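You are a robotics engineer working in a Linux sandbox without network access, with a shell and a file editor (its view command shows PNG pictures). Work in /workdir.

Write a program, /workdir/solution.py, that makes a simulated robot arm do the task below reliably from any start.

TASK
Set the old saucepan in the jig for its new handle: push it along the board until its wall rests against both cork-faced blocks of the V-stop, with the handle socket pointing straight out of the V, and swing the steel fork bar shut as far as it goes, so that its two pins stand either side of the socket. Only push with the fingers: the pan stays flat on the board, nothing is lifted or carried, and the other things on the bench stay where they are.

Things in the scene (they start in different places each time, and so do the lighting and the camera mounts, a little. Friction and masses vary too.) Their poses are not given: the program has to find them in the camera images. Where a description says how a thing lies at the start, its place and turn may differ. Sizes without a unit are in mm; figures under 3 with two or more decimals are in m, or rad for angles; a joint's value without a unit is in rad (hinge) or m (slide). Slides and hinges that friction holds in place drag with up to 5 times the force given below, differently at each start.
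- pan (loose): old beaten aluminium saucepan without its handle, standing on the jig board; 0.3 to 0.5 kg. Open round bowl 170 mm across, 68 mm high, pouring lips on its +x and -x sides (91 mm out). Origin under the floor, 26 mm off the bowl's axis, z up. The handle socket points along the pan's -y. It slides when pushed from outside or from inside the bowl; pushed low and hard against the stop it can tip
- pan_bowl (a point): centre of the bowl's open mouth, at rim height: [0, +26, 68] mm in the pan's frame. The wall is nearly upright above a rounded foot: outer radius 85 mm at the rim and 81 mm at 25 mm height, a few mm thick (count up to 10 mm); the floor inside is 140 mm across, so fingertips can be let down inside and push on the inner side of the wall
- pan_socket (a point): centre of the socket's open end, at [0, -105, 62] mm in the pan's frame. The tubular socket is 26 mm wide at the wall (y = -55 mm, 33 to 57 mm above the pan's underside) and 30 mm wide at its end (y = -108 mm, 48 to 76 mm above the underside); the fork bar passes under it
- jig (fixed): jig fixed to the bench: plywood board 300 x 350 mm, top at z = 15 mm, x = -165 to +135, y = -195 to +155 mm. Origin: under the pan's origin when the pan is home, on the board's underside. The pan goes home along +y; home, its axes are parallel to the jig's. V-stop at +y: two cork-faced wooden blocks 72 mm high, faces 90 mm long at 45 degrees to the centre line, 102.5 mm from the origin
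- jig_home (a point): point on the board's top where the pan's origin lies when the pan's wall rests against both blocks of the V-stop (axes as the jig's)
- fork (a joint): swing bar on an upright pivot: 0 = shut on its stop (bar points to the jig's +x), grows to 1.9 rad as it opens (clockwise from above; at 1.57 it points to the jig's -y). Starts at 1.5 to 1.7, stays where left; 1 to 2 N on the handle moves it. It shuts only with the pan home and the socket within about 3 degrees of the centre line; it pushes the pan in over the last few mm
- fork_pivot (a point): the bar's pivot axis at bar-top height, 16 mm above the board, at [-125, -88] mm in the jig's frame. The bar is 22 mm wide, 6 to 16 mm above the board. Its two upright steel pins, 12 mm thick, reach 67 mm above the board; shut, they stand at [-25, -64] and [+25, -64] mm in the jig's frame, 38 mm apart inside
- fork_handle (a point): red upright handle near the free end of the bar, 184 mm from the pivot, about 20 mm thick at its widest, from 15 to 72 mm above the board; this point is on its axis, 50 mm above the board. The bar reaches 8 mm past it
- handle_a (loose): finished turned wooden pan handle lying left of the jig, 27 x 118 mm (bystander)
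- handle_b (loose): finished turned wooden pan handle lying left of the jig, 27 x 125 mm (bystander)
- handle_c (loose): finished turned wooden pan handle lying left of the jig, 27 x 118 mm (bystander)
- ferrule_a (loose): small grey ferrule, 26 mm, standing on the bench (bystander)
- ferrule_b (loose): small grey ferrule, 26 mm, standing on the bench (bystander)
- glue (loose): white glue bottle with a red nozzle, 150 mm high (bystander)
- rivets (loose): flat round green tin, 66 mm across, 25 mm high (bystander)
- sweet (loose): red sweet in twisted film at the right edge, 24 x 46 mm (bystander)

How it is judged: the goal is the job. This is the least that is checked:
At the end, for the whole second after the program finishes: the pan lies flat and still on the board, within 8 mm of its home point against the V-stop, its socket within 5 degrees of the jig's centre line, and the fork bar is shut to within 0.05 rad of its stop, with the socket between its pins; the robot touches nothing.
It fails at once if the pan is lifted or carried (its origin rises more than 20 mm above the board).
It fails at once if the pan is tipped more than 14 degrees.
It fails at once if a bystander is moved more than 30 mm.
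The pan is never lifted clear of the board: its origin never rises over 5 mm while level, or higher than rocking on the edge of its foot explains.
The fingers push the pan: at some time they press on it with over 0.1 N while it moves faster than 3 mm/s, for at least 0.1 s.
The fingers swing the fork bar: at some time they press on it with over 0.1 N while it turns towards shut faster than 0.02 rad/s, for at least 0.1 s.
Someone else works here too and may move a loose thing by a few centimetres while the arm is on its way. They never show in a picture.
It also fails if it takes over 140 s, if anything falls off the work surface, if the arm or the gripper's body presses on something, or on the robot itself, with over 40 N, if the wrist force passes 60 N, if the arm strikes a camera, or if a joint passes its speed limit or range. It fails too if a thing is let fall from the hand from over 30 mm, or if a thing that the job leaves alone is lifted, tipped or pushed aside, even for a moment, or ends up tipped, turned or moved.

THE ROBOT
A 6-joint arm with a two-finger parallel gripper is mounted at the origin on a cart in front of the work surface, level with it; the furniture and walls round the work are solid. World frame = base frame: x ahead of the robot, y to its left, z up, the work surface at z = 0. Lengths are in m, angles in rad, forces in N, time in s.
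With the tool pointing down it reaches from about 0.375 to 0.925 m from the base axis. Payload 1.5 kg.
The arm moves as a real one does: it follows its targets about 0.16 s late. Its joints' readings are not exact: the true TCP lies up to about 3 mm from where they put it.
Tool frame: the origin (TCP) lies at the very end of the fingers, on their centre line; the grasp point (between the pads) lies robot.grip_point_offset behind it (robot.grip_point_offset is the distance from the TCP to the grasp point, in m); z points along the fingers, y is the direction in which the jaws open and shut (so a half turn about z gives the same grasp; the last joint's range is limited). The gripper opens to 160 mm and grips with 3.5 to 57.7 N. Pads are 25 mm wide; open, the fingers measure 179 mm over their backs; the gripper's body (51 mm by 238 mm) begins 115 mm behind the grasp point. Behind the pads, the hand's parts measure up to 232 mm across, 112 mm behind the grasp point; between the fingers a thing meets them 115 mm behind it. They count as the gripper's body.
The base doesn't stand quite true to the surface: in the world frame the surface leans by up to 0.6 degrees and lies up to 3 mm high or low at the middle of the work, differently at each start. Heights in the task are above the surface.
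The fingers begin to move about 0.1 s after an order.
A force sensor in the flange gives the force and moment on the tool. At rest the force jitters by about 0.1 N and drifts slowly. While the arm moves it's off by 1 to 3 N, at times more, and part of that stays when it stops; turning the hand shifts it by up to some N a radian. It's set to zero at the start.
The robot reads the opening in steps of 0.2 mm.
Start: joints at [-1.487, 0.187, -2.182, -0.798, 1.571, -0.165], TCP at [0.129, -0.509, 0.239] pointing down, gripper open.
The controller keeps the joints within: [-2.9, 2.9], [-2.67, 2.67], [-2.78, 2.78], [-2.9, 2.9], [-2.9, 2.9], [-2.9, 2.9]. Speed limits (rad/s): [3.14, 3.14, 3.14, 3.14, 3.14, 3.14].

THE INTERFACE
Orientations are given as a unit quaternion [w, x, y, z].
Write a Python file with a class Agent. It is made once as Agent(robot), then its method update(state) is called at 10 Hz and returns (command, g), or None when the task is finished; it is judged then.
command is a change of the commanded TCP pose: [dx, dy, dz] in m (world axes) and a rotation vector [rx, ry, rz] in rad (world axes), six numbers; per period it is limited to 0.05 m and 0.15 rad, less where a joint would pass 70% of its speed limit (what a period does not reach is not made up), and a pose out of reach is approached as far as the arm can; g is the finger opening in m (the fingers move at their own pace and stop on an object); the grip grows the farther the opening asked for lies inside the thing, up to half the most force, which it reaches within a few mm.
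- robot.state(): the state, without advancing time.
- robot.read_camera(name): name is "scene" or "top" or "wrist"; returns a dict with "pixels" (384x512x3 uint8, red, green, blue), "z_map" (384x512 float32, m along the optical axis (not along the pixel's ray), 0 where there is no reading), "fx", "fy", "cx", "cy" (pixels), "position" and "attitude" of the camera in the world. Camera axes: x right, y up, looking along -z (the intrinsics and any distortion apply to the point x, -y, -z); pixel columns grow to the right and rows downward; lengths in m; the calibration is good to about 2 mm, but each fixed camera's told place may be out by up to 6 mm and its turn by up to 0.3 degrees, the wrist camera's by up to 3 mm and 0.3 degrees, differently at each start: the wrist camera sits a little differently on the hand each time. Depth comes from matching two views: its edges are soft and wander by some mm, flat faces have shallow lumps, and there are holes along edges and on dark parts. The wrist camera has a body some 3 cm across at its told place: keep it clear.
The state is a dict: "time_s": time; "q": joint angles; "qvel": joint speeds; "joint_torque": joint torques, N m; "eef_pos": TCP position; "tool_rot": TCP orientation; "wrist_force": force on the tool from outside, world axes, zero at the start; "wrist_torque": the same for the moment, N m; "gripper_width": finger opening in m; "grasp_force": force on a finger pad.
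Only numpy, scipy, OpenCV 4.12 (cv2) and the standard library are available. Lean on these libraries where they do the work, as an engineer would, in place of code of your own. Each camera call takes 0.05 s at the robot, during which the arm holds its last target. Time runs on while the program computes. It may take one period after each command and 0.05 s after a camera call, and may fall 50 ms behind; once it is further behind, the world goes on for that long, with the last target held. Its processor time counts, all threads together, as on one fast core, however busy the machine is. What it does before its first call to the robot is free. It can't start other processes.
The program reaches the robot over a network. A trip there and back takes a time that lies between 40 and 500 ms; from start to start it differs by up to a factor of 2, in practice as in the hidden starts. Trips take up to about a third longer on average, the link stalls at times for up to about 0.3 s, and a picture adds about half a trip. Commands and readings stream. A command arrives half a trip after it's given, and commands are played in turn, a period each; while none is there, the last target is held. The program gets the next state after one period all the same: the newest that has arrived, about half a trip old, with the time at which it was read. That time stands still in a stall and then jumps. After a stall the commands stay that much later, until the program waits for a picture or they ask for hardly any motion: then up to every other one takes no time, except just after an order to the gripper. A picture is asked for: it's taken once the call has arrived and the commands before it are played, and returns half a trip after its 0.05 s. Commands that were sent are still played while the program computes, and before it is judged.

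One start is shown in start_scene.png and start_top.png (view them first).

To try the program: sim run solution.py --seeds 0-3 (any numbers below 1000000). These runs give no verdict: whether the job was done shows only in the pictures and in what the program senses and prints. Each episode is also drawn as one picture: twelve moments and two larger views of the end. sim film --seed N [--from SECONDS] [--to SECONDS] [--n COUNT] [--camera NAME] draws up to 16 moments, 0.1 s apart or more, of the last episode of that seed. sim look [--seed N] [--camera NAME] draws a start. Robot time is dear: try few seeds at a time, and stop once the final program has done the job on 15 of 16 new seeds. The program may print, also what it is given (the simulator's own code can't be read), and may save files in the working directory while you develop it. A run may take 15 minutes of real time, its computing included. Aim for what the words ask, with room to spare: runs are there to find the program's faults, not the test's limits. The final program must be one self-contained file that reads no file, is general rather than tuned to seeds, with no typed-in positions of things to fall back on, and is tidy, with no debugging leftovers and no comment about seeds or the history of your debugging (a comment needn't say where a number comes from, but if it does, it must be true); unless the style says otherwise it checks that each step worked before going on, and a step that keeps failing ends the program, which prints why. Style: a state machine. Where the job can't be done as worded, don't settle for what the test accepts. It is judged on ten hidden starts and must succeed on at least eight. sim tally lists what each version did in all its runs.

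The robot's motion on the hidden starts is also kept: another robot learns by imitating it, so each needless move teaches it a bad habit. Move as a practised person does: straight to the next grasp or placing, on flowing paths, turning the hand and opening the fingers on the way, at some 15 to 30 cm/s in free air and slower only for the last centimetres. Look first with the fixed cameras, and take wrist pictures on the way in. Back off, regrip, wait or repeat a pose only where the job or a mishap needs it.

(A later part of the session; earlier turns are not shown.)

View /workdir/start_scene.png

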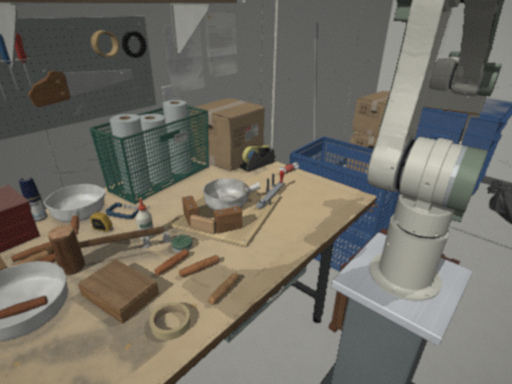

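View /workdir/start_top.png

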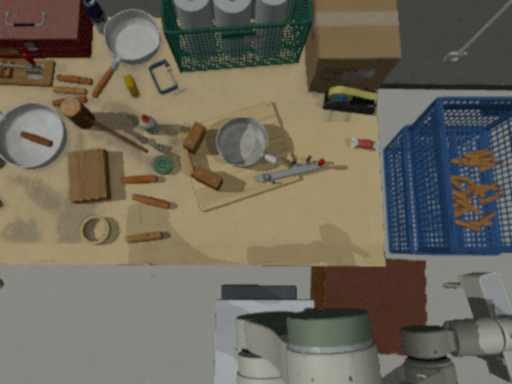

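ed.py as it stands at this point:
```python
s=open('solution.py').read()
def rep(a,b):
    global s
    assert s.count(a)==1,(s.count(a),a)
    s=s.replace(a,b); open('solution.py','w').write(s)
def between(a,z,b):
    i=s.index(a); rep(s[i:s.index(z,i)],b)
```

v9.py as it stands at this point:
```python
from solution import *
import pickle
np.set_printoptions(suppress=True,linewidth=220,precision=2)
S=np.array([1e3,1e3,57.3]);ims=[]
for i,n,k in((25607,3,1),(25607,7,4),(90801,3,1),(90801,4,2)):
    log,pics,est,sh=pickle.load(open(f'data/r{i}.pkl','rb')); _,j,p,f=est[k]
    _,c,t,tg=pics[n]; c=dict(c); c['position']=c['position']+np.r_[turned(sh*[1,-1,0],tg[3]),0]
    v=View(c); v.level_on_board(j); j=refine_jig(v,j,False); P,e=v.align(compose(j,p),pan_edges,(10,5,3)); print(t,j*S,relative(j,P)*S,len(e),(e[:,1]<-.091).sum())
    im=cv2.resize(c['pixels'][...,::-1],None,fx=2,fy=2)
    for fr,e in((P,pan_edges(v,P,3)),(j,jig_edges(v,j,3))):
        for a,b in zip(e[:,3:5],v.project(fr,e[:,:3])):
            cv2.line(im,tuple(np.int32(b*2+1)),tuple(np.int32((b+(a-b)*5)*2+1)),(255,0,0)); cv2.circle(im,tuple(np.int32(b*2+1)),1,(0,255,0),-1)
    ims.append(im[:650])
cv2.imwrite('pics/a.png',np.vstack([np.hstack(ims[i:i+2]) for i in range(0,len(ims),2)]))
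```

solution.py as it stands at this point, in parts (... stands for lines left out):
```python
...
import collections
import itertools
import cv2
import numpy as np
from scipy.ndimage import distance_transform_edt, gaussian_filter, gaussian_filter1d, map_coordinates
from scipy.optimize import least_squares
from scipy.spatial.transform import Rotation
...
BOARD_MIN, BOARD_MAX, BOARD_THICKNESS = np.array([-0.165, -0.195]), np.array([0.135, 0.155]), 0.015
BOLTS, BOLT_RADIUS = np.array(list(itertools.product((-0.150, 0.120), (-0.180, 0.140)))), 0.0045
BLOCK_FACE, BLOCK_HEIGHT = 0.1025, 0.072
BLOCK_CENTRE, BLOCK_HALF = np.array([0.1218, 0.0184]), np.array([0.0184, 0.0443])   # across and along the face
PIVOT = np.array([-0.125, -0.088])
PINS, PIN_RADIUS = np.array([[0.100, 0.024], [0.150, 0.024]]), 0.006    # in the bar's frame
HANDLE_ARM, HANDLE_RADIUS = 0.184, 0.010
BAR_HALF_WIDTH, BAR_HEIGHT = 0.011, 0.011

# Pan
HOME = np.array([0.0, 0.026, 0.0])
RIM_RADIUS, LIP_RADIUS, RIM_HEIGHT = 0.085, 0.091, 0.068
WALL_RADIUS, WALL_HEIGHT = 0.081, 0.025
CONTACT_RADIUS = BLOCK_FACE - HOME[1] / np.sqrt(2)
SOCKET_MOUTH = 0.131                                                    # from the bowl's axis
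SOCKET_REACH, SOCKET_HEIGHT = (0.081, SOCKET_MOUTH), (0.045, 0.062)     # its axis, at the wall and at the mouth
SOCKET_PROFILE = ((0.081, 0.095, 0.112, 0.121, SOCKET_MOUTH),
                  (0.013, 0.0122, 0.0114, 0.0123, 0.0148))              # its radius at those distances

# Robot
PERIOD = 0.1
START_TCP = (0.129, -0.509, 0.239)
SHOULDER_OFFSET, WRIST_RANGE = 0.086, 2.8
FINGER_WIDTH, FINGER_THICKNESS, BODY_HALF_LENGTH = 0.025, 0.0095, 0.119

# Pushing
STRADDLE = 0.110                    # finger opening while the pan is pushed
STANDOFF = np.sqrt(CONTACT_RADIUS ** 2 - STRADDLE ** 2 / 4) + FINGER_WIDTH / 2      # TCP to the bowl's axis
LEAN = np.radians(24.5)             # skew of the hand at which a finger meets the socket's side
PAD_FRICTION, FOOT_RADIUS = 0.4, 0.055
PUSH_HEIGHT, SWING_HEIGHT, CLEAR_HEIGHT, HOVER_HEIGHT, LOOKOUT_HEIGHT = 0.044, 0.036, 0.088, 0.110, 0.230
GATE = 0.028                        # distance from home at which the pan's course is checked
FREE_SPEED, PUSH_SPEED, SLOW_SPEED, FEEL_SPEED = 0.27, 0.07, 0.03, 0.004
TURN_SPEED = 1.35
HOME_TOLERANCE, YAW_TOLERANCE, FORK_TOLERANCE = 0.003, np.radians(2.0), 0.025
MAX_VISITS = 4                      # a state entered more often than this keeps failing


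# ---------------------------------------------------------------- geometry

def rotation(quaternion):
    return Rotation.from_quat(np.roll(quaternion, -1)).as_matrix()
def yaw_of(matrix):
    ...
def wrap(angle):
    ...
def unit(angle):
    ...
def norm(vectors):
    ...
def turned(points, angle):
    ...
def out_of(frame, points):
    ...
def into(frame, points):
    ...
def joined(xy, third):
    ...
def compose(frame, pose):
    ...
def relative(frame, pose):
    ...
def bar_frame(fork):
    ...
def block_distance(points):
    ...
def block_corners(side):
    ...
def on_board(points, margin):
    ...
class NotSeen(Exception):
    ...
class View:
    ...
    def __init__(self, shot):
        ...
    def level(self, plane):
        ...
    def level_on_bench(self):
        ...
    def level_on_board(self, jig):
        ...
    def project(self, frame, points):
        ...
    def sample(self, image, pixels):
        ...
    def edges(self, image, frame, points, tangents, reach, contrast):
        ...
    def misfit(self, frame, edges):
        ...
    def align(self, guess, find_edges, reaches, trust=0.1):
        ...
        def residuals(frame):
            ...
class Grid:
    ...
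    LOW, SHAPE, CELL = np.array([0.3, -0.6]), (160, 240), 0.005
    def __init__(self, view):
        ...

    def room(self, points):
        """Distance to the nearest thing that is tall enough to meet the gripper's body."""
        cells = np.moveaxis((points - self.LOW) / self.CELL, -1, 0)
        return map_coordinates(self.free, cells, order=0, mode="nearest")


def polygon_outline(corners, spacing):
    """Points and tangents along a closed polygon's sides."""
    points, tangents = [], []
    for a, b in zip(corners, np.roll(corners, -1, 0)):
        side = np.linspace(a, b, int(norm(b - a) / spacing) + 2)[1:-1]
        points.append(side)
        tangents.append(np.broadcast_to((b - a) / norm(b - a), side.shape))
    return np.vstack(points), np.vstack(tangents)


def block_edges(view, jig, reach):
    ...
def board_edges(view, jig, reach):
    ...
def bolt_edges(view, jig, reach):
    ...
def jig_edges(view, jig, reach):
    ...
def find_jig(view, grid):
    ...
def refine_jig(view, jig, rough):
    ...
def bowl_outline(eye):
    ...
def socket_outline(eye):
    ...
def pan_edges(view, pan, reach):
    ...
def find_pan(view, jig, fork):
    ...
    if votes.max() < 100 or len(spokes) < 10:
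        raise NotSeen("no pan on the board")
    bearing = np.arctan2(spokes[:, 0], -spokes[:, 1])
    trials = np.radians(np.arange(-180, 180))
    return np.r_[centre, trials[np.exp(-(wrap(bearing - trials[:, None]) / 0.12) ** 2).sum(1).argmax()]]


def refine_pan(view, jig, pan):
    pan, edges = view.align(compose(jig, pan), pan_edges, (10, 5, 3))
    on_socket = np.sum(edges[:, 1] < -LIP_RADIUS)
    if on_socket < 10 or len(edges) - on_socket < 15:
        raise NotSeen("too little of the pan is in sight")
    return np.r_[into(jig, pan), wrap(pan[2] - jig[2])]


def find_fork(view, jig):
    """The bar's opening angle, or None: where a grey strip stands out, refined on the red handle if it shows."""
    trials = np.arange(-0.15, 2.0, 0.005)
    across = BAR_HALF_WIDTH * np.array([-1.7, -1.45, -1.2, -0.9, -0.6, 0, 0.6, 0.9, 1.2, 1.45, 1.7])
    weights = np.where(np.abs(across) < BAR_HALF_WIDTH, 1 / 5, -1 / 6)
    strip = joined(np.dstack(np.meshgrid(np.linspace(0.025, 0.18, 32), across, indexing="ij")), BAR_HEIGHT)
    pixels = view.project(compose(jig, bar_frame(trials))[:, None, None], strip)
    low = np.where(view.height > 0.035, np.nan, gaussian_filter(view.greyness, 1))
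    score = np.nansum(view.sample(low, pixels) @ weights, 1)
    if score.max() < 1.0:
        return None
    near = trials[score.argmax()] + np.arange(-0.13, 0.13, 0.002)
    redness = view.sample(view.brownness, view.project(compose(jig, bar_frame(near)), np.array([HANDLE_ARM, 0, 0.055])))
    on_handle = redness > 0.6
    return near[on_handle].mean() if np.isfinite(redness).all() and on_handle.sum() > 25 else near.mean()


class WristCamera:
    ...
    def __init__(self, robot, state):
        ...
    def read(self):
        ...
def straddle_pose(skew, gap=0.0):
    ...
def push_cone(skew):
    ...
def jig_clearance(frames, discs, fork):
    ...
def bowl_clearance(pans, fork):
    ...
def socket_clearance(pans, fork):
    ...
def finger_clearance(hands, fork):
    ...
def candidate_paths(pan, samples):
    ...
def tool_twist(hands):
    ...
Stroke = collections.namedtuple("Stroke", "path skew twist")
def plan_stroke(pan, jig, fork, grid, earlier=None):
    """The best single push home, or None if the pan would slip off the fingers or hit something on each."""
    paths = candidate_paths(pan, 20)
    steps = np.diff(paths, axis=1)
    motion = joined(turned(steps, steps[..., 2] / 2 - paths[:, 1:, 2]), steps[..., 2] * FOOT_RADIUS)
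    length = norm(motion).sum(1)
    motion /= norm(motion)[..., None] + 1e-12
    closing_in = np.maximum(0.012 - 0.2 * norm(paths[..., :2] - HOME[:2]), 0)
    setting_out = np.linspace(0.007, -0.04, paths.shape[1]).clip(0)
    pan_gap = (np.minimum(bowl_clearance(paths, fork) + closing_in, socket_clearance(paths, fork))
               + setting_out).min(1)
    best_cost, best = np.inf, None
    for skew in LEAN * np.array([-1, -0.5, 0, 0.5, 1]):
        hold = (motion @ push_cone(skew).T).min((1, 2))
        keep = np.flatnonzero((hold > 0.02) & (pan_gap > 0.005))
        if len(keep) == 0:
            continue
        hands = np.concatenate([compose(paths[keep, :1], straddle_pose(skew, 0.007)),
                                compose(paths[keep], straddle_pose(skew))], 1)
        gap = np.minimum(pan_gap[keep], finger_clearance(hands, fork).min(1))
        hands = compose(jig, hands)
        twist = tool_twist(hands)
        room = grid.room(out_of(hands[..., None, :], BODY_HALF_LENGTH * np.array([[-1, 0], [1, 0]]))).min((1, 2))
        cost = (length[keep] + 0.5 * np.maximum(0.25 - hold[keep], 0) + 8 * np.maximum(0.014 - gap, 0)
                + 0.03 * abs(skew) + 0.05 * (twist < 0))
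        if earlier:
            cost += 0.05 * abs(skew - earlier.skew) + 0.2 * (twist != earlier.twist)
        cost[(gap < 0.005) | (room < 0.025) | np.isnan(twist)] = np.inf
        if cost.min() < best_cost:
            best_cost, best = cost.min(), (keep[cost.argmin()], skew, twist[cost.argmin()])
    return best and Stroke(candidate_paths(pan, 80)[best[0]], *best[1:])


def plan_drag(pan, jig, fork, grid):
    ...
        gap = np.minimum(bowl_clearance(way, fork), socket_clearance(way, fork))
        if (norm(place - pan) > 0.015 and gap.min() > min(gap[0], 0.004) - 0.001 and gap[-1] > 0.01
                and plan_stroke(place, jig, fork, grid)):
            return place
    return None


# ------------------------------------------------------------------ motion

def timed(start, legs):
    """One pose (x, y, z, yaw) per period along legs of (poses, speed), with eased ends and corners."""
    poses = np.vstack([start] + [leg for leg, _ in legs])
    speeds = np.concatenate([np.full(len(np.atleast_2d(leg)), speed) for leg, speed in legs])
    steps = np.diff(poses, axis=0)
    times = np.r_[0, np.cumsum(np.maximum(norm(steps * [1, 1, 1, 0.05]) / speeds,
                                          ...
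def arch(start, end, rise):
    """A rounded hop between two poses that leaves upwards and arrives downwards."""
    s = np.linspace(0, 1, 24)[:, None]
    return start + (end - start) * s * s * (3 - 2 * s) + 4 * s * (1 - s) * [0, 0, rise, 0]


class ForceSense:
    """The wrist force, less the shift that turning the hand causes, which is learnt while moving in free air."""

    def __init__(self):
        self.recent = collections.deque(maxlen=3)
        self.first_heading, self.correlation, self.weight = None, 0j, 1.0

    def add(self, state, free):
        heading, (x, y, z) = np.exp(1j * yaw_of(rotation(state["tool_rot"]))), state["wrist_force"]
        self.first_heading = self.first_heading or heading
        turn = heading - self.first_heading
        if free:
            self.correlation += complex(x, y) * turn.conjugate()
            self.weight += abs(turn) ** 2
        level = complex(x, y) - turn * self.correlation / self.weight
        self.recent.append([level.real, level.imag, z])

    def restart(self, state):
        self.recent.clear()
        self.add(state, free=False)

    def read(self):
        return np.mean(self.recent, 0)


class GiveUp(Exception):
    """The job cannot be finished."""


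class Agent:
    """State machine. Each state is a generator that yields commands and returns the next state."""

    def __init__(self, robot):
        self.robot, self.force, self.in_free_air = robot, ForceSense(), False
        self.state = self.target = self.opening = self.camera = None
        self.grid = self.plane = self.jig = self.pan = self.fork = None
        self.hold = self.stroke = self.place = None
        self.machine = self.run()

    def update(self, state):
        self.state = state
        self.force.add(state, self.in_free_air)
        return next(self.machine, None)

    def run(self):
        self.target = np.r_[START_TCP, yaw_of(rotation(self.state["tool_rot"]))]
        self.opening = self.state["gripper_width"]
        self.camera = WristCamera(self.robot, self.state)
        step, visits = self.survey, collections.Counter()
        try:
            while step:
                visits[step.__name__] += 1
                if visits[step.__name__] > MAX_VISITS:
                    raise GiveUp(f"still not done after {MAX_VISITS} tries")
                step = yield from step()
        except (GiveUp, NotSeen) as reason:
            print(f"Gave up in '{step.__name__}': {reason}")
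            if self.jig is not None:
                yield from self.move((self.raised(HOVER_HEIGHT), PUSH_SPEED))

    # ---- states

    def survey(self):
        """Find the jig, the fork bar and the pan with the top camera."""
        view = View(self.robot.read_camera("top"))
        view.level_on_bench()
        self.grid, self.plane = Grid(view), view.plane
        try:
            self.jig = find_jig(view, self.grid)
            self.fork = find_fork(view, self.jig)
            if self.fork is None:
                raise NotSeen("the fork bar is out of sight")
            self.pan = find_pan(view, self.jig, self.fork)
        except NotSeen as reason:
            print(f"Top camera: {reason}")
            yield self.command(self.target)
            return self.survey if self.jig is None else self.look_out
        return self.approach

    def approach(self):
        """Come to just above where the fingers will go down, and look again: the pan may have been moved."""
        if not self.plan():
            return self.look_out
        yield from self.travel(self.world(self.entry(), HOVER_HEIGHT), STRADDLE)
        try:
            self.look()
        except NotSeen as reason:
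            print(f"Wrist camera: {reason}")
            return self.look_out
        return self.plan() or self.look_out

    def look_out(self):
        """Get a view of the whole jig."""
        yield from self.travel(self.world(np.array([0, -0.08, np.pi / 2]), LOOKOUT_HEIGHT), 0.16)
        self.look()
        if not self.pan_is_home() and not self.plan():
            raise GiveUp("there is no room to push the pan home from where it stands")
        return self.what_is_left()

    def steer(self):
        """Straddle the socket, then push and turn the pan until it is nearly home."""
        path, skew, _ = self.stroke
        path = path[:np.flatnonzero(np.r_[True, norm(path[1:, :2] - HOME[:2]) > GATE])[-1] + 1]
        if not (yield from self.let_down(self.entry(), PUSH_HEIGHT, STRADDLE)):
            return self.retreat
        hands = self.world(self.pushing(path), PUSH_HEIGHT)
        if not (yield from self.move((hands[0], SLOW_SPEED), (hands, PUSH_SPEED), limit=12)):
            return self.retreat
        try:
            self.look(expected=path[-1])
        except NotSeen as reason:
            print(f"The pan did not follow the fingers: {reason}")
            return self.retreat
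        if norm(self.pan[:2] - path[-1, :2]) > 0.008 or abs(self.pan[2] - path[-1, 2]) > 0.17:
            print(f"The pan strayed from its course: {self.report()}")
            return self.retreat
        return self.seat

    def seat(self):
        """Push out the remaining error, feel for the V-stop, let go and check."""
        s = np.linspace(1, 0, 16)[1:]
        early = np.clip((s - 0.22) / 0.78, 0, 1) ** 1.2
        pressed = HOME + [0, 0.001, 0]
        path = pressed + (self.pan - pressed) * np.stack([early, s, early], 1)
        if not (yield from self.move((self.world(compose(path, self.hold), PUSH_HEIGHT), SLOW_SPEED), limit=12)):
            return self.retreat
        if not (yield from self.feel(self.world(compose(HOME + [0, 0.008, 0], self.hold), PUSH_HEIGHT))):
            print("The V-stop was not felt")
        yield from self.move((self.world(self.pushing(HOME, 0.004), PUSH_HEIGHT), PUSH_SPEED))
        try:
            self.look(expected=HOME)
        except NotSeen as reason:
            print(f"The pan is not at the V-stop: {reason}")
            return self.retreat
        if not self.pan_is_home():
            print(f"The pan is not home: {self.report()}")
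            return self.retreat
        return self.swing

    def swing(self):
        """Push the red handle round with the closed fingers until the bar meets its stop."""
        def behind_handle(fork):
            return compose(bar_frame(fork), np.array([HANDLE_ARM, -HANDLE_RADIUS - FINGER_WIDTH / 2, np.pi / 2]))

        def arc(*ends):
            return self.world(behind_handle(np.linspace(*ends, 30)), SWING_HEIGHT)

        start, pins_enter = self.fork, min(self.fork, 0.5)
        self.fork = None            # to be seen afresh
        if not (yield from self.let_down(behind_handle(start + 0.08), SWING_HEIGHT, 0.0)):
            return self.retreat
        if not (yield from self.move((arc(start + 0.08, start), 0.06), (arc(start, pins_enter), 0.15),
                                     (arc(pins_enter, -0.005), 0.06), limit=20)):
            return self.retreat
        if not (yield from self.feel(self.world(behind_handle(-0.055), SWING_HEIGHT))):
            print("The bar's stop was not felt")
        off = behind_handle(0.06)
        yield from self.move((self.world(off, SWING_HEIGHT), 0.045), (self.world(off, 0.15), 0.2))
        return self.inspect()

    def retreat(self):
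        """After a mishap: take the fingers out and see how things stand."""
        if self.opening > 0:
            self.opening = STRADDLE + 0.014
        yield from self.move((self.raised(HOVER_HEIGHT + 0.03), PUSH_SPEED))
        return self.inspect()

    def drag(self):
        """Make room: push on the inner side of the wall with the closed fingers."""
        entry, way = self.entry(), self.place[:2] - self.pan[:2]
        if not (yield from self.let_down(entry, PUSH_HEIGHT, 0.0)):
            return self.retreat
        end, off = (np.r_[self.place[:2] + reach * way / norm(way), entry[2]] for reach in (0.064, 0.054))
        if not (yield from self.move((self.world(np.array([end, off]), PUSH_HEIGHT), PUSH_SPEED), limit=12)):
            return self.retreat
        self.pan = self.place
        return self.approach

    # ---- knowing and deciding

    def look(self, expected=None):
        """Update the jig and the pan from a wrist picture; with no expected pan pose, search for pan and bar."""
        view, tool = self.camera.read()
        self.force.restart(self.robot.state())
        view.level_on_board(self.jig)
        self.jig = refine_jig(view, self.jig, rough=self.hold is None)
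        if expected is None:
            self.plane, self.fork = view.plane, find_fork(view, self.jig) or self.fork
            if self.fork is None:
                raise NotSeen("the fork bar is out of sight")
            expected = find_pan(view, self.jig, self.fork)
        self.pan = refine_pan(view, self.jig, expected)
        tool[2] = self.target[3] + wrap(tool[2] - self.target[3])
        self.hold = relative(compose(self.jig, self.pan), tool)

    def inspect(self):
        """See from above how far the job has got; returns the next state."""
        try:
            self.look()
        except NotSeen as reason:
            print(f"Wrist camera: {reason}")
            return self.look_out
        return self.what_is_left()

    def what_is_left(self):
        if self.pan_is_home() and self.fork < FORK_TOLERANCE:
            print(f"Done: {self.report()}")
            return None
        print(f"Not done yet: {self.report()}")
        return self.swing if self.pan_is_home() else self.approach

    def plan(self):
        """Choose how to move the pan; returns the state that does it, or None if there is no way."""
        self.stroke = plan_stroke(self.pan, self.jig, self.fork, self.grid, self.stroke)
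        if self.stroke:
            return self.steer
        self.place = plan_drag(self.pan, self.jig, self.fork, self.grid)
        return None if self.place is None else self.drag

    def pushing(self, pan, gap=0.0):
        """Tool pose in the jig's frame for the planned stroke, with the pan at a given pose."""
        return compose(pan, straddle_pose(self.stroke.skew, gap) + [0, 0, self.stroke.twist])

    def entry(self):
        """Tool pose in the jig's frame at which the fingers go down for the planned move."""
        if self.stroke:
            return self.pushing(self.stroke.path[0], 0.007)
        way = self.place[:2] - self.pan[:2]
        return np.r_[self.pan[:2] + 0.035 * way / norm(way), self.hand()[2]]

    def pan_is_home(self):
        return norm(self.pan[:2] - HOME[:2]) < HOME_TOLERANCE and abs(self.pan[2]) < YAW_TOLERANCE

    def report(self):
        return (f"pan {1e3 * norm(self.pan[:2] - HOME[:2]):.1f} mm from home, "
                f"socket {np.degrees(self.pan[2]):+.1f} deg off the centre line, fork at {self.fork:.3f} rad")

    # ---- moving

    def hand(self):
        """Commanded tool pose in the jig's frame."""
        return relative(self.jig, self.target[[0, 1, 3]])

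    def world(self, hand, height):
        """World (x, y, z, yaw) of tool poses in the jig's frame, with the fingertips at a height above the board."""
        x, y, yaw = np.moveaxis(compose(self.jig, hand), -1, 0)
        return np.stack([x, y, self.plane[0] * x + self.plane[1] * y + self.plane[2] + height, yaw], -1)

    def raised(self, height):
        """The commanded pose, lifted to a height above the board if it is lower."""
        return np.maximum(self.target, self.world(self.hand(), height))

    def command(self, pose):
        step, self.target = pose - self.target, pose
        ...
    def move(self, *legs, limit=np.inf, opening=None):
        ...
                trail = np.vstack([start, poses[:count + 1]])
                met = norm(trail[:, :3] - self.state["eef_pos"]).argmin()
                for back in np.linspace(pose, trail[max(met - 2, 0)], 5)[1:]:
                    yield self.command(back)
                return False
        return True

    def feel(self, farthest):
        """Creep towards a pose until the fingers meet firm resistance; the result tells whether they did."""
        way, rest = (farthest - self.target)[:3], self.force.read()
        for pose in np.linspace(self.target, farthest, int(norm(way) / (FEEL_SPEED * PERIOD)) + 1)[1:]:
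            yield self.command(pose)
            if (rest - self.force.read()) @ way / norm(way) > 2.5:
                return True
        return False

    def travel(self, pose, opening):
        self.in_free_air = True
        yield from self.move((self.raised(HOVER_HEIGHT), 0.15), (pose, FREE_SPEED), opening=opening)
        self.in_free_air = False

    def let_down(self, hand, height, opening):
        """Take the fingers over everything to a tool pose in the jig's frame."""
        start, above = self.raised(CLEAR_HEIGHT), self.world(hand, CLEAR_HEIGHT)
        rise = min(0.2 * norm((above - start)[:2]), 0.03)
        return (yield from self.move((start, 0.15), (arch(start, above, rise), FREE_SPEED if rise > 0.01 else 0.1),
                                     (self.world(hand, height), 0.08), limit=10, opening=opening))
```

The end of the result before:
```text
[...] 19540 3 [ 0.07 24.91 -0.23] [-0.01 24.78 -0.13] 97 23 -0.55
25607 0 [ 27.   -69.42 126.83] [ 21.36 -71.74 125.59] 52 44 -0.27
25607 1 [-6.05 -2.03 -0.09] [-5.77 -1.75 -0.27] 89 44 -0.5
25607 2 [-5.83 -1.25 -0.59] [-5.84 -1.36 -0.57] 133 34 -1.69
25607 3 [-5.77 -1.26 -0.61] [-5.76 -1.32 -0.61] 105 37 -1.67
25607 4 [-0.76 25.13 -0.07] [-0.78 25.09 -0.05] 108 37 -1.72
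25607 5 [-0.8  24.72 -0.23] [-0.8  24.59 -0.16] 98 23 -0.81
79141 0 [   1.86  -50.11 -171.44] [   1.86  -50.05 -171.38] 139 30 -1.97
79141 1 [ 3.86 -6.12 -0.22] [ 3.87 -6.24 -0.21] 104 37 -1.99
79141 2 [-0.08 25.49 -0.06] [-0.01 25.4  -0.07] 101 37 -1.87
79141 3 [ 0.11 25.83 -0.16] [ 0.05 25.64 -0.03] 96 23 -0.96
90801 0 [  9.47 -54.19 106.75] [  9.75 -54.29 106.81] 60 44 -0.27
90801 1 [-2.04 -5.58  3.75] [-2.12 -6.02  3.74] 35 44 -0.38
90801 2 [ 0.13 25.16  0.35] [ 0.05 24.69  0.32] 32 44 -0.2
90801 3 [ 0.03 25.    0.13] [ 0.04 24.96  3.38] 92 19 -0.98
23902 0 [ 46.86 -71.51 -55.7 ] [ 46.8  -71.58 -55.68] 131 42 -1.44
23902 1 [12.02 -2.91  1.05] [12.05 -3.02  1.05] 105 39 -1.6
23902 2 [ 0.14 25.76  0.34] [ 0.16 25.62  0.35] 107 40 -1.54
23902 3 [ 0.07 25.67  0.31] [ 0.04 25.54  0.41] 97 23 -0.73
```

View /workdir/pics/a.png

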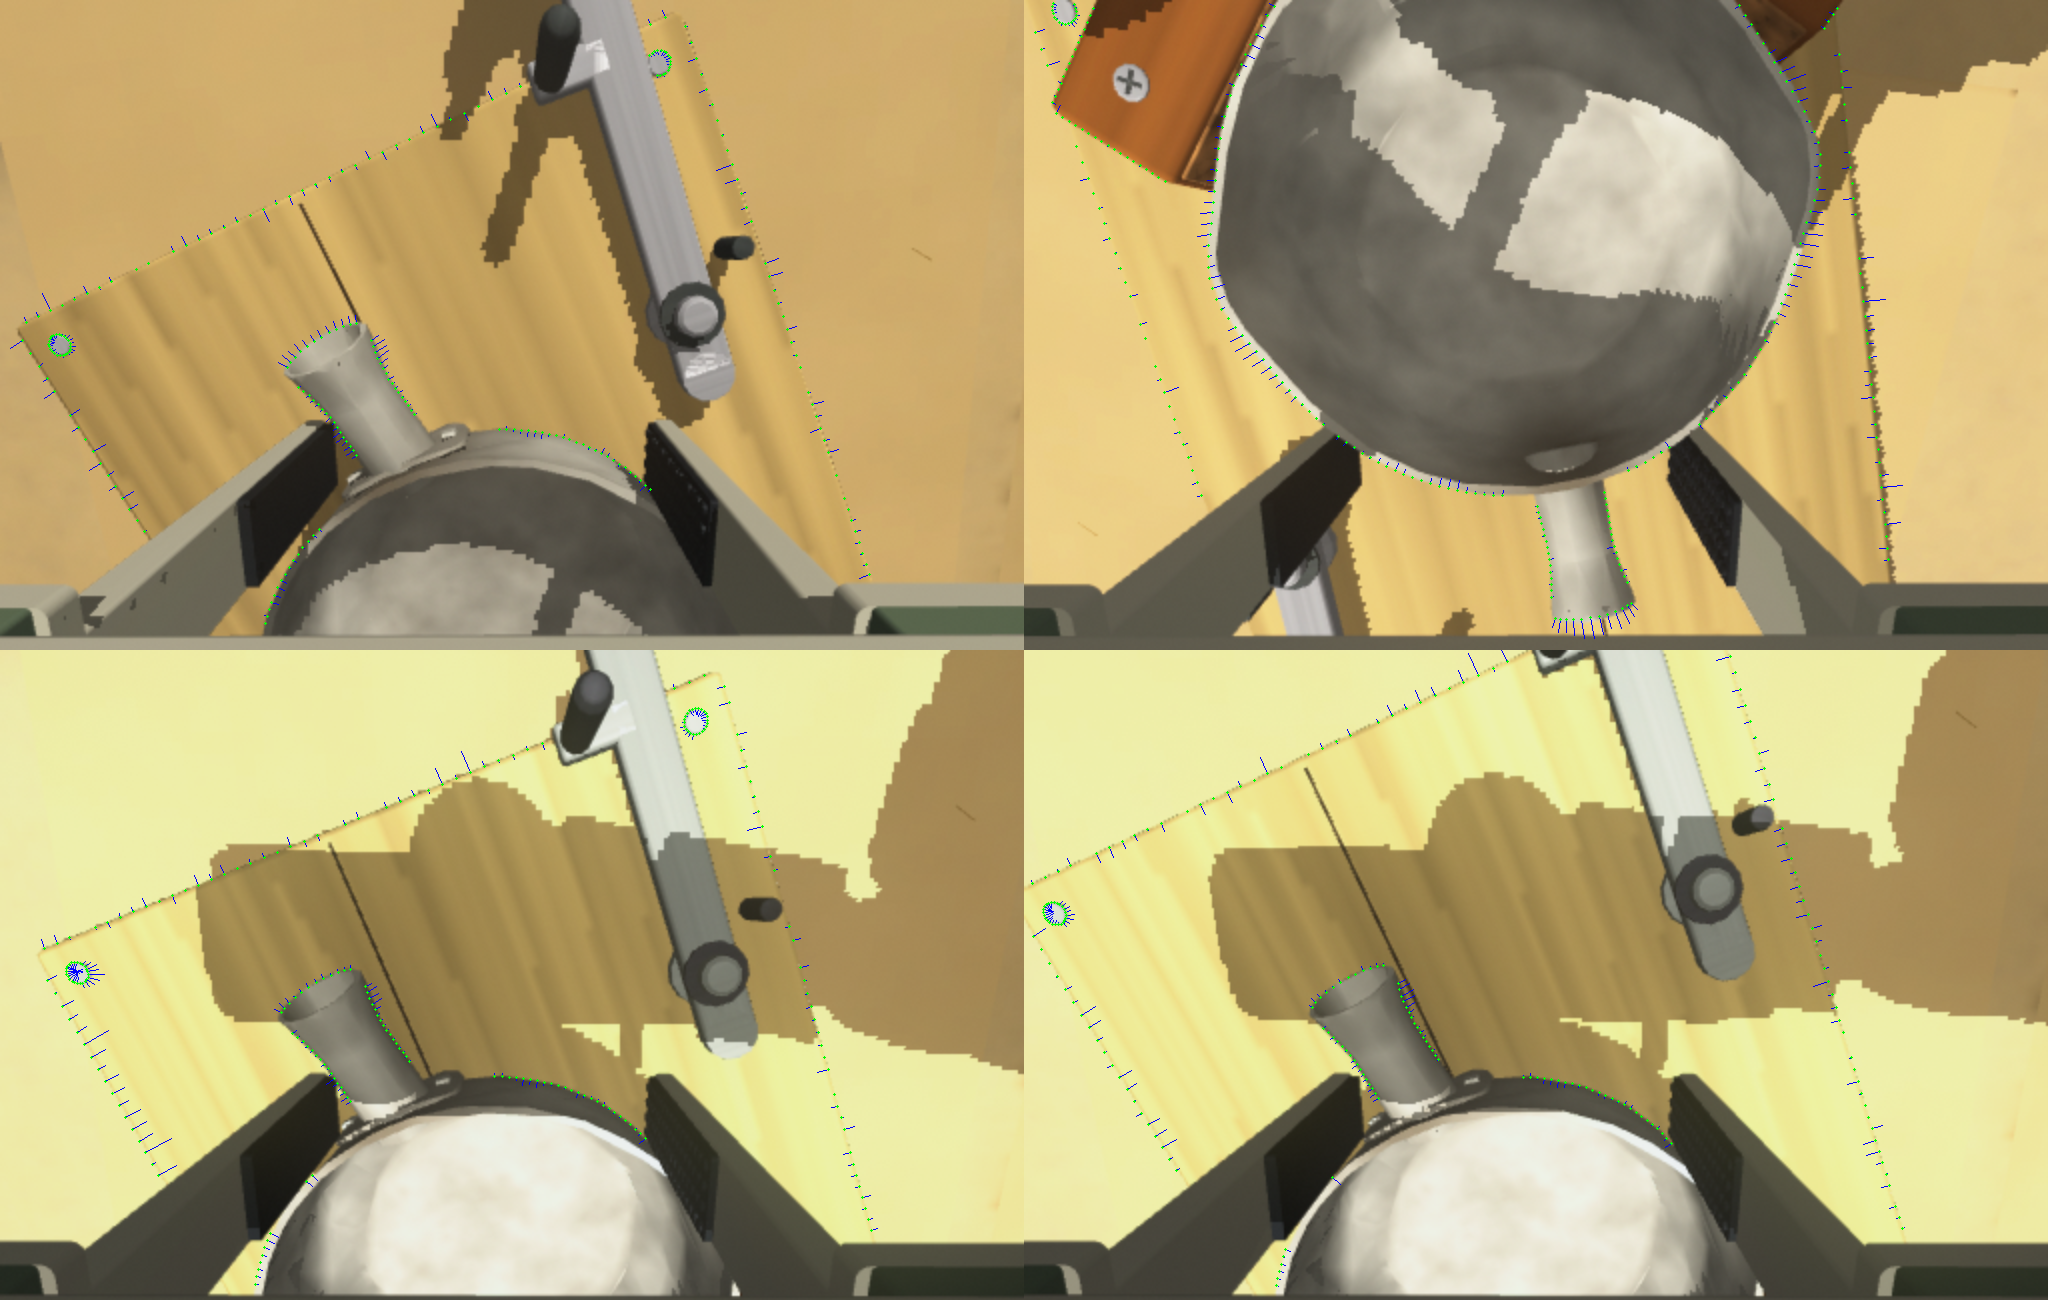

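```bash
cd /workdir; sed -i 's/^SOCKET_MOUTH = 0.131 /SOCKET_MOUTH = 0.1317/' solution.py; sed -i 's/^for i,n,k in.*/for i,n,k in((25607,2,0),(90801,5,3),(90801,2,0),(25607,8,5)):/; s/compose(j,p),pan_edges/compose(j,p+[.002,-.002,.02]),pan_edges/' v9.py; python3 v9.py
```

View /workdir/pics/a.png

```text
4.1 [573.62  -4.81  19.55] [ 21.13 -72.03 125.61] 96 44
21.85 [568.96  49.06  21.46] [ 0.16 25.09  0.17] 122 23
4.35 [570.02  49.    21.59] [  9.47 -54.33 106.78] 104 44
29.6167 [572.16  -6.01  19.46] [-0.65 24.82 -0.19] 121 23
```

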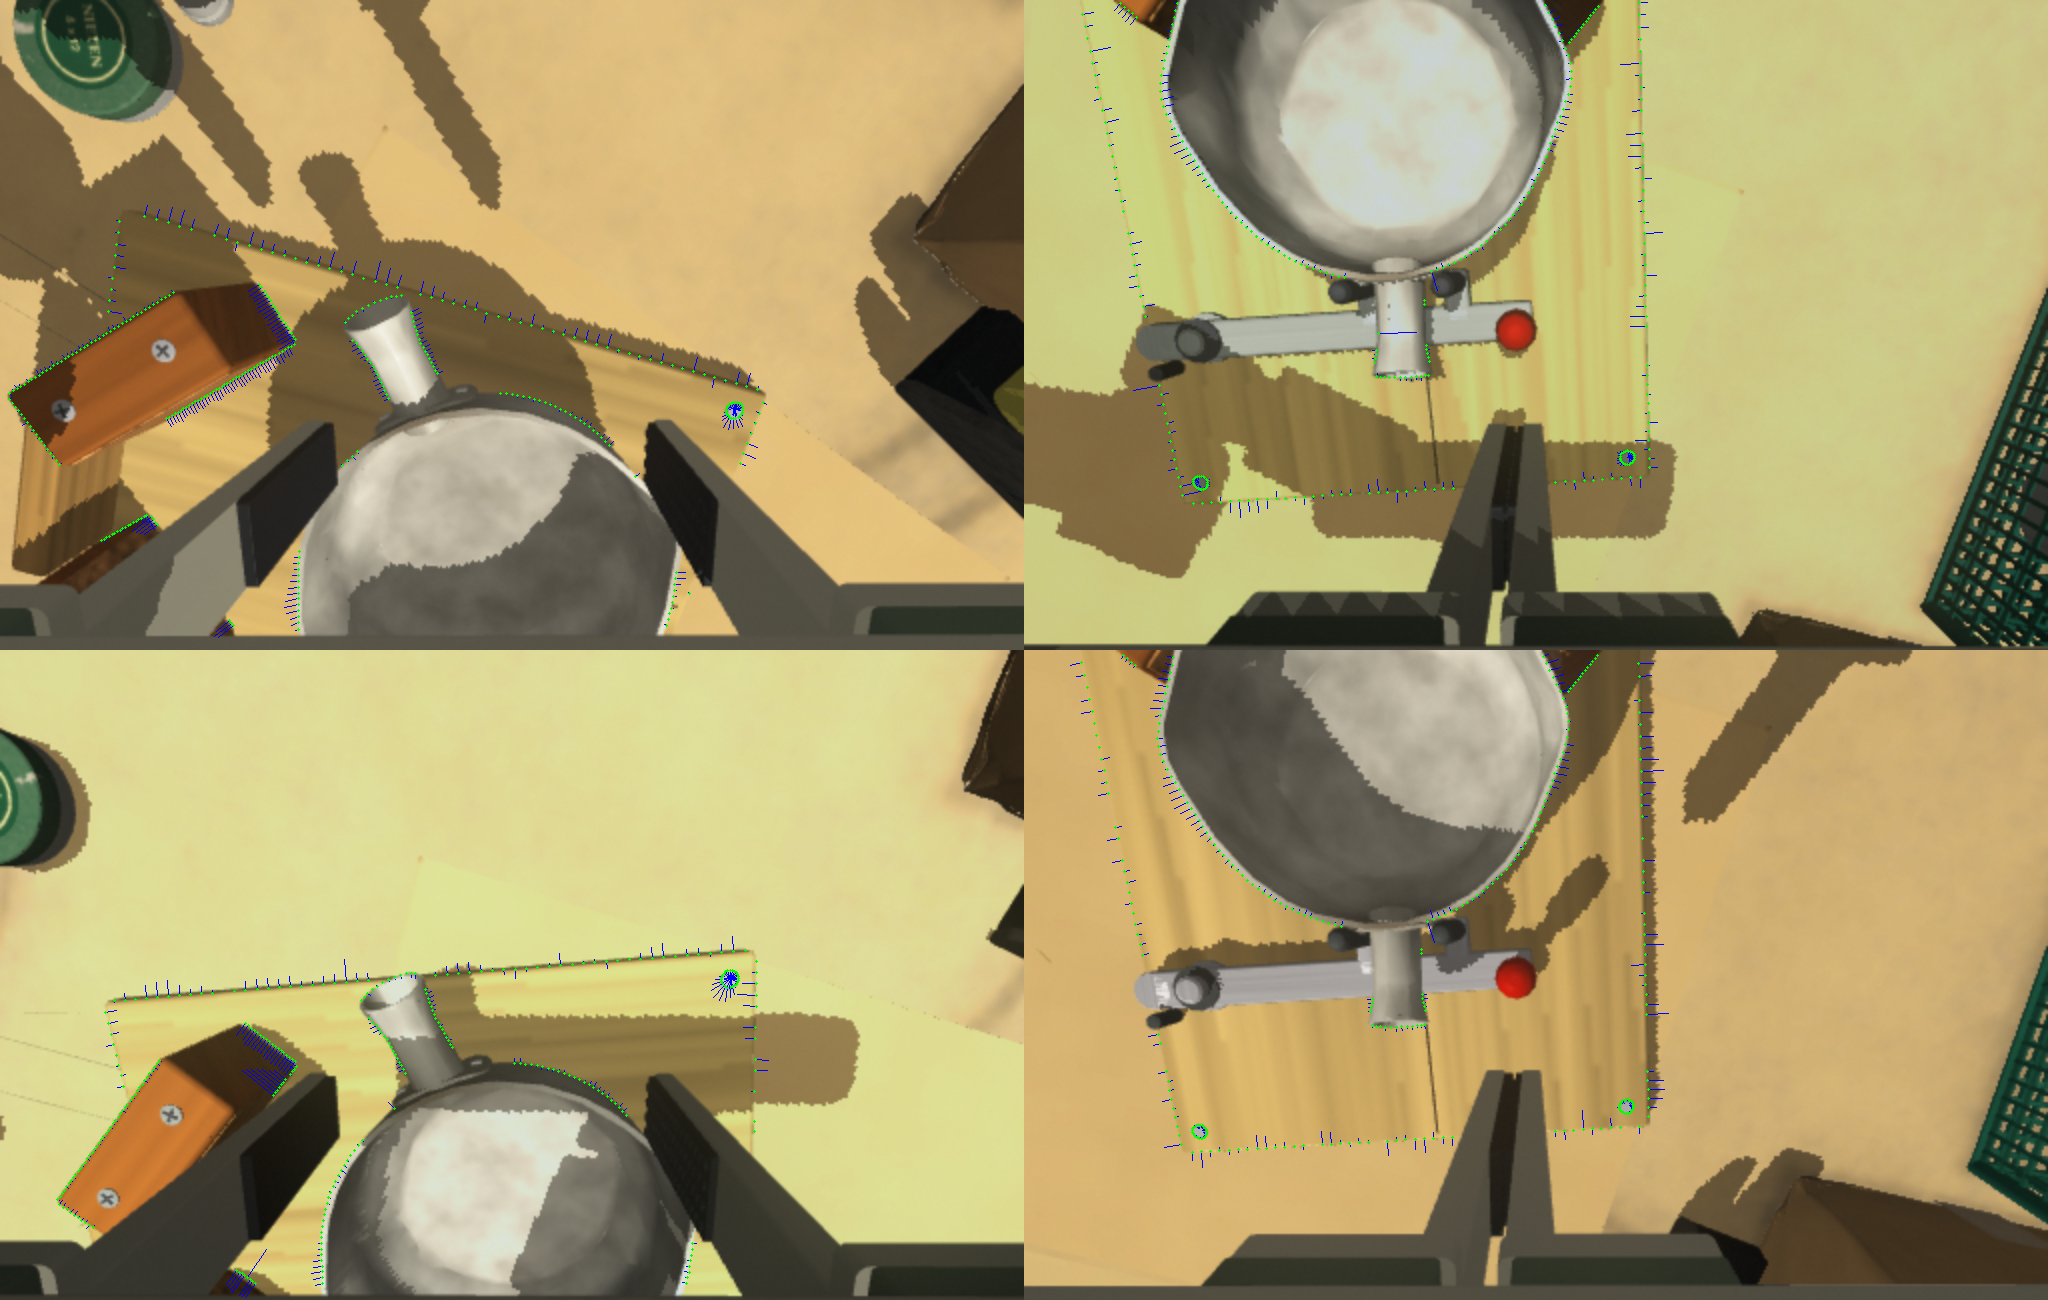

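```bash
cd /workdir; python3 - <<'E'
from ed import *
between('def refine_pan','def find_fork','''def refine_pan(view, jig, pan):
    def on_socket(fit):
        return np.sum(fit[1][:, 1] < -LIP_RADIUS)

    fit = view.align(compose(jig, pan), pan_edges, (10, 5, 3))
    if on_socket(fit) < 30:         # a partly seen socket can trap the fit
        fit = max([fit] + [view.align(fit[0] + [0, 0, turn], pan_edges, (5, 3)) for turn in (-0.05, 0.05)],
                  key=on_socket)
    pan, edges = fit
    if on_socket(fit) < 14 or len(edges) - on_socket(fit) < 15:
        raise NotSeen("too little of the pan is in sight")
    return np.r_[into(jig, pan), wrap(pan[2] - jig[2])]


''')
between('    def room','def polygon_outline','''    def room(self, tools):
        """Least gap along a world path of tool poses between the gripper's body and things tall enough to meet it."""
        outline = BODY_HALF * list(itertools.product((-1, 1), (-1, 0, 1)))
        cells = np.moveaxis((out_of(tools[..., None, :], outline) - self.LOW) / self.CELL, -1, 0)
        return map_coordinates(self.free, cells, order=0, mode="nearest").min((-1, -2))


''')
rep('FINGER_WIDTH, FINGER_THICKNESS, BODY_HALF_LENGTH = 0.025, 0.0095, 0.119','FINGER_WIDTH, FINGER_THICKNESS, FINGER_SPEED = 0.025, 0.0095, 0.15\nBODY_HALF = np.array([0.0255, 0.119])')
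between('        room = grid.room','        cost = (','        room = grid.room(hands + [0, 0, np.pi / 2])\n')
rep('(room < 0.025)','(room < 0.015)')
rep('''# ------------------------------------------------------------------ motion
''','''def at_handle(fork, twist, side=-1):
    """Pose of the closed fingers against the red handle: on side -1 they shut the bar, on side 1 they open it."""
    reach = HANDLE_RADIUS + (FINGER_WIDTH / 2 if twist else FINGER_THICKNESS)
    return compose(bar_frame(fork), np.array([HANDLE_ARM, side * reach, twist]))


def plan_swing(jig, grid):
    """The tool's yaw on the bar: the fingers push with their edges, or with a back if that leaves more room."""
    edges, back = (grid.room(compose(jig, at_handle(np.linspace(-0.2, 1.8, 40), twist))) for twist in (np.pi / 2, 0))
    return np.pi / 2 if edges >= min(back, 0.03) else 0.0


# ------------------------------------------------------------------ motion
''')
between('    def approach','    def steer','''    def approach(self):
        """Come to just above where the fingers will go down, and look again: the pan may have been moved."""
        if self.plan() != self.steer:
            return self.look_out
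        yield from self.travel(self.world(self.pushing(self.pan, ENTRY_GAP), HOVER_HEIGHT), STRADDLE)
        return self.inspect()

    def look_out(self):
        """Get a view of the whole jig, from another side each time."""
        yield from self.travel(self.world(np.array(next(self.vantages)), LOOKOUT_HEIGHT), self.opening)
        return self.inspect()

''')
rep('''        path = path[:np.flatnonzero(np.r_[True, norm(path[1:, :2] - HOME[:2]) > GATE])[-1] + 1]
        if not (yield from self.let_down(self.entry(), PUSH_HEIGHT, STRADDLE)):''','''        to_go = norm(path[:, :2] - HOME[:2])
        path = path[:np.flatnonzero(to_go >= min(GATE, 0.6 * to_go[0]))[-1] + 1]
        if not (yield from self.let_down(self.pushing(path[0], ENTRY_GAP), PUSH_HEIGHT, STRADDLE)):''')
rep('''            print(f"The pan strayed from its course: {self.report()}")
            return self.retreat
''','''            print(f"The pan strayed from its course: {self.report()}")
            return self.retreat
        self.hold = relative(self.pan, self.seen_hand)
''')
between('''        if not self.pan_is_home():
            print(f"The pan is not home''','    def retreat','''        if self.pan_is_home():
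            return self.swing
        print(f"The pan is not home: {self.report()}")
        return self.seat if self.block_gap() < 0.006 and abs(self.pan[2]) < YAW_TOLERANCE else self.retreat

    def swing(self):
        """Push the red handle round with the closed fingers until the bar meets its stop."""
        twist, start, pins_enter = plan_swing(self.jig, self.grid), self.fork, min(self.fork, 0.5)
        if not (yield from self.let_down(at_handle(start + 0.08, twist), SWING_HEIGHT, 0.0)):
            return self.retreat
        self.fork = None            # to be seen afresh
        if not (yield from self.move((self.arc(start + 0.08, start, twist), 0.06),
                                     (self.arc(start, pins_enter, twist), 0.15),
                                     (self.arc(pins_enter, 0.0, twist), 0.06), limit=20)):
            return self.retreat
        if not (yield from self.feel(self.world(at_handle(-0.05, twist), SWING_HEIGHT))):
            print("The bar's stop was not felt")
        off = at_handle(0.06, twist)
        view = off - np.cos(twist) * np.array([0.06, 0.02, 0])      # keeps the fingers from hiding the socket
        yield from self.move((self.world(off, SWING_HEIGHT), 0.045), (self.world(off, CLEAR_HEIGHT), 0.2),
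                             (self.world(view, INSPECT_HEIGHT), 0.2))
        return self.inspect()

    def reopen(self):
        """Swing the bar out of the way of a pan that is not home after all."""
        twist, start = plan_swing(self.jig, self.grid), self.fork - 0.02
        if not (yield from self.let_down(at_handle(start, twist, side=1), SWING_HEIGHT, 0.0)):
            return self.retreat
        self.fork = None
        if not (yield from self.move((self.arc(start, FORK_OPEN + 0.2, twist, side=1), 0.1),
                                     (self.world(at_handle(FORK_OPEN + 0.14, twist, side=1), SWING_HEIGHT), 0.045),
                                     limit=20)):
            return self.retreat
        return self.look_out

''')
rep('self.raised(HOVER_HEIGHT + 0.03)','self.raised(INSPECT_HEIGHT)')
between('        entry, way = self.entry()','        if not (yield from self.move((self.world(np.array([end','''        way = np.r_[(self.place - self.pan)[:2], 0] / norm((self.place - self.pan)[:2])
        entry, end, off = (np.r_[pan[:2], self.hand()[2]] + reach * way
                           for pan, reach in ((self.pan, 0.035), (self.place, 0.066), (self.place, 0.056)))
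        if not (yield from self.let_down(entry, PUSH_HEIGHT, 0.0)):
            return self.retreat
''')
rep('rough=self.hold is None','rough=self.seen_hand is None')
rep('self.hold = relative(compose(self.jig, self.pan), tool)','self.seen_hand = relative(self.jig, tool)')
rep('''        self.hold = self.stroke = self.place = None
''','''        self.seen_hand = None       # the tool in the jig's frame when the last picture was taken
        self.hold = None            # the tool in the pan's frame while the fingers push
        self.stroke = self.place = None
        self.vantages = itertools.cycle([(0.02, -0.08, 1.5), (0.07, -0.13, 1.0), (-0.03, -0.04, 0.2)])
''')
between('''        return self.what_is_left()

    def what''','    def plan(self','''        if self.pan_is_home(slack=1.5) and self.fork < FORK_TOLERANCE:
            print(f"Done: {self.report()}")
            return None
        if self.pan_is_home():
            return self.swing
        if self.fork < FORK_OPEN:
            return self.reopen
        step = self.plan()
        if step is None:
            raise GiveUp(f"there is no room to push the pan home: {self.report()}")
        return step

''')
between('    def entry','    # ---- moving','''    def block_gap(self):
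        """The wider of the gaps between the pan's wall and the two blocks."""
        return (HOME[1] - self.pan[1] + abs(self.pan[0])) / np.sqrt(2)

    def pan_is_home(self, slack=1.0):
        """Slack allows for the coarser view from above the shut bar."""
        return self.block_gap() < slack * GAP_TOLERANCE and abs(self.pan[2]) < slack * YAW_TOLERANCE

    def report(self):
        return (f"pan {1e3 * norm(self.pan[:2] - HOME[:2]):.1f} mm from home, "
                f"socket {np.degrees(self.pan[2]):+.1f} deg off the centre line, fork at {self.fork:.3f} rad")

''')
rep('HOME_TOLERANCE, YAW_TOLERANCE, FORK_TOLERANCE = 0.003,','FORK_OPEN = 1.35                    # the bar is out of the way beyond this\nGAP_TOLERANCE, YAW_TOLERANCE, FORK_TOLERANCE = 0.0015,')
rep('GATE = 0.028 ','ENTRY_GAP = 0.007                   # between the fingers and the pan as they go down\nGATE = 0.028 ')
rep('straddle_pose(skew, 0.007)','straddle_pose(skew, ENTRY_GAP)')
rep('MAX_VISITS = 4 ','MAX_VISITS = 5 ')
rep('0.03, 0.004','0.03, 0.003')
rep('''    def raised(''','''    def arc(self, start, end, twist, side=-1):
        return self.world(at_handle(np.linspace(start, end, 30), twist, side), SWING_HEIGHT)

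    def raised(''')
between('    def feel','    def travel','''    def feel(self, farthest):
        """Creep towards a pose until the fingers meet firm resistance, then ease off; False if they meet none."""
        rest, length = self.force.read(), norm((farthest - self.target)[:3])
        way = (farthest - self.target)[:3] / length
        for pose in np.linspace(self.target, farthest, int(length / (FEEL_SPEED * PERIOD)) + 1)[1:]:
            yield self.command(pose)
            lead = (pose[:3] - self.state["eef_pos"]) @ way
            if (rest - self.force.read()) @ way > 2.5 and lead < length:
                yield self.command(pose - np.r_[lead * way, 0])
                return True
        return False

''')
between('        rise = min(0.2','                                     (self.world(hand, height)','''        hop = arch(start, above, min(0.2 * norm((above - start)[:2]), 0.03))
        finger_time = max(abs(opening - self.opening) / FINGER_SPEED, 2 * PERIOD)
        speed = np.clip(norm((above - start)[:3]) / finger_time, 1e-3, FREE_SPEED)
        return (yield from self.move((start, 0.15), (hop, speed),
''')
E
cat >> dbg.py <<'E'
    def run(s):
        yield from super().run()
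        if _AUDIT:
            yield from s.travel(s.world(np.array([0,-.012,np.pi/2]),.17),.16)
            for i in range(4): yield s.command(s.target)
            print('AUDIT',end=' '); s.look(s.pan)
E
cat > go.sh <<'E'
cat solution.py dbg.py > dev.py; echo "_AUDIT=${AUDIT:-0}" >> dev.py; [ -n "$2" ] && cat $2 >> dev.py; sim run dev.py --seeds $1 | grep -v drawn
E
AUDIT=1 sh go.sh 3,20,41,35
```

```text
seed 3: stopped at 18.87 s: the program stopped with an error, or used up its computing time (18.87 s, 0.19 s of it while the program computed)
  peaks (forces smoothed over 0.04 s; joint_speed as a share of its limit): {'wrist_N': 10.01, 'joint_speed': 0.32}
  printed:
    Traceback (most recent call last):
      File "/workdir/dev.py", line 902, in update
        try: c=super().update(st)
               ~~~~~~~~~~~~~~^^^^
      File "/workdir/dev.py", line 618, in update
        return next(self.machine, None)
      File "/workdir/dev.py", line 914, in run
        yield from super().run()
      File "/workdir/dev.py", line 630, in run
        step = yield from step()
               ^^^^^^^^^^^^^^^^^
      File "/workdir/dev.py", line 724, in swing
        (self.world(view, INSPECT_HEIGHT), 0.2))
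                          ^^^^^^^^^^^^^^
    NameError: name 'INSPECT_HEIGHT' is not defined. Did you mean: 'SOCKET_HEIGHT'?
    id 19540
     plan [ -7. -61.  -4.] steer [ 0. 90.]
    4.3 look [648.6 155.1  20.4] [ -9.9 -58.1  -3.1] 1.624
     plan [ -9.9 -58.1  -3.1] steer [ 0. 90.]
    7.6 look [648.8 155.1  20.4] [-3.3 -3.4 -0.1] 1.624
    10.1 feel True 1.3
    10.6 look [649.2 155.   20.4] [ 0.4 25.4 -0.3] 1.624
    18.7 feel True 0.6
seed 20: stopped at 21.01 s: the program stopped with an error, or used up its computing time (21.01 s, 0.22 s of it while the program computed)
  peaks (forces smoothed over 0.04 s; joint_speed as a share of its limit): {'wrist_N': 9.93, 'joint_speed': 0.54}
  printed:
    Traceback (most recent call last):
      File "/workdir/dev.py", line 902, in update
        try: c=super().update(st)
               ~~~~~~~~~~~~~~^^^^
      File "/workdir/dev.py", line 618, in update
        return next(self.machine, None)
      File "/workdir/dev.py", line 914, in run
        yield from super().run()
      File "/workdir/dev.py", line 630, in run
        step = yield from step()
               ^^^^^^^^^^^^^^^^^
      File "/workdir/dev.py", line 724, in swing
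        (self.world(view, INSPECT_HEIGHT), 0.2))
                          ^^^^^^^^^^^^^^
    NameError: name 'INSPECT_HEIGHT' is not defined. Did you mean: 'SOCKET_HEIGHT'?
    id 25607
     plan [ 25. -77. 127.] steer [-24.5 -90. ]
    4.1 look [573.5  -4.8  19.5] [ 21.3 -72.1 125.6] 1.644
     plan [ 21.3 -72.1 125.6] steer [-24.5 -90. ]
    9.4 look [573.3  -5.2  19.4] [-5.  -7.3 -0. ] 1.644
    12.2 feel True 0.6
    12.7 look [573.3  -5.1  19.4] [ 0.2 25.6  0.5] 1.644
    20.9 feel True 0.9
seed 41: stopped at 8.72 s: the program stopped with an error, or used up its computing time (8.72 s, 0.28 s of it while the program computed)
  peaks (forces smoothed over 0.04 s; joint_speed as a share of its limit): {'wrist_N': 2.62, 'joint_speed': 0.25}
  printed:
    Traceback (most recent call last):
      File "/workdir/dev.py", line 902, in update
        try: c=super().update(st)
               ~~~~~~~~~~~~~~^^^^
      File "/workdir/dev.py", line 618, in update
        return next(self.machine, None)
      File "/workdir/dev.py", line 914, in run
        yield from super().run()
      File "/workdir/dev.py", line 630, in run
        step = yield from step()
               ^^^^^^^^^^^^^^^^^
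      File "/workdir/dev.py", line 743, in retreat
        yield from self.move((self.raised(INSPECT_HEIGHT), PUSH_SPEED))
                                          ^^^^^^^^^^^^^^
    NameError: name 'INSPECT_HEIGHT' is not defined. Did you mean: 'SOCKET_HEIGHT'?
    id 10778
     plan [ 11. -65.   8.] steer [ 0. 90.]
    4.5 look [662.8 184.1  25.6] [  5.1 -61.6  11.8] 1.564
     plan [  5.1 -61.6  11.8] steer [ 0. 90.]
    The pan did not follow the fingers: too little of the jig is in sight
seed 35: stopped at 20.33 s: the program stopped with an error, or used up its computing time (20.33 s, 0.23 s of it while the program computed)
  peaks (forces smoothed over 0.04 s; joint_speed as a share of its limit): {'wrist_N': 12.7, 'joint_speed': 0.55}
  printed:
    Traceback (most recent call last):
      File "/workdir/dev.py", line 902, in update
        try: c=super().update(st)
               ~~~~~~~~~~~~~~^^^^
      File "/workdir/dev.py", line 618, in update
        return next(self.machine, None)
      File "/workdir/dev.py", line 914, in run
        yield from super().run()
      File "/workdir/dev.py", line 630, in run
        step = yield from step()
               ^^^^^^^^^^^^^^^^^
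      File "/workdir/dev.py", line 724, in swing
        (self.world(view, INSPECT_HEIGHT), 0.2))
                          ^^^^^^^^^^^^^^
    NameError: name 'INSPECT_HEIGHT' is not defined. Did you mean: 'SOCKET_HEIGHT'?
    id 12966
     plan [  9. -63.  82.] steer [-24.5 -90. ]
    4.3 look [541.2 108.7  28. ] [  3.9 -62.5  81.5] 1.659
     plan [  3.9 -62.5  81.5] steer [-24.5 -90. ]
    8.8 look [540.9 108.7  28. ] [-2.5 -6.7  0.5] 1.659
    11.7 feel True 0.7
    12.1 look [540.8 109.   27.9] [-0.  25.3  0.7] 1.659
    20.2 feel True 0.2
4 run
```

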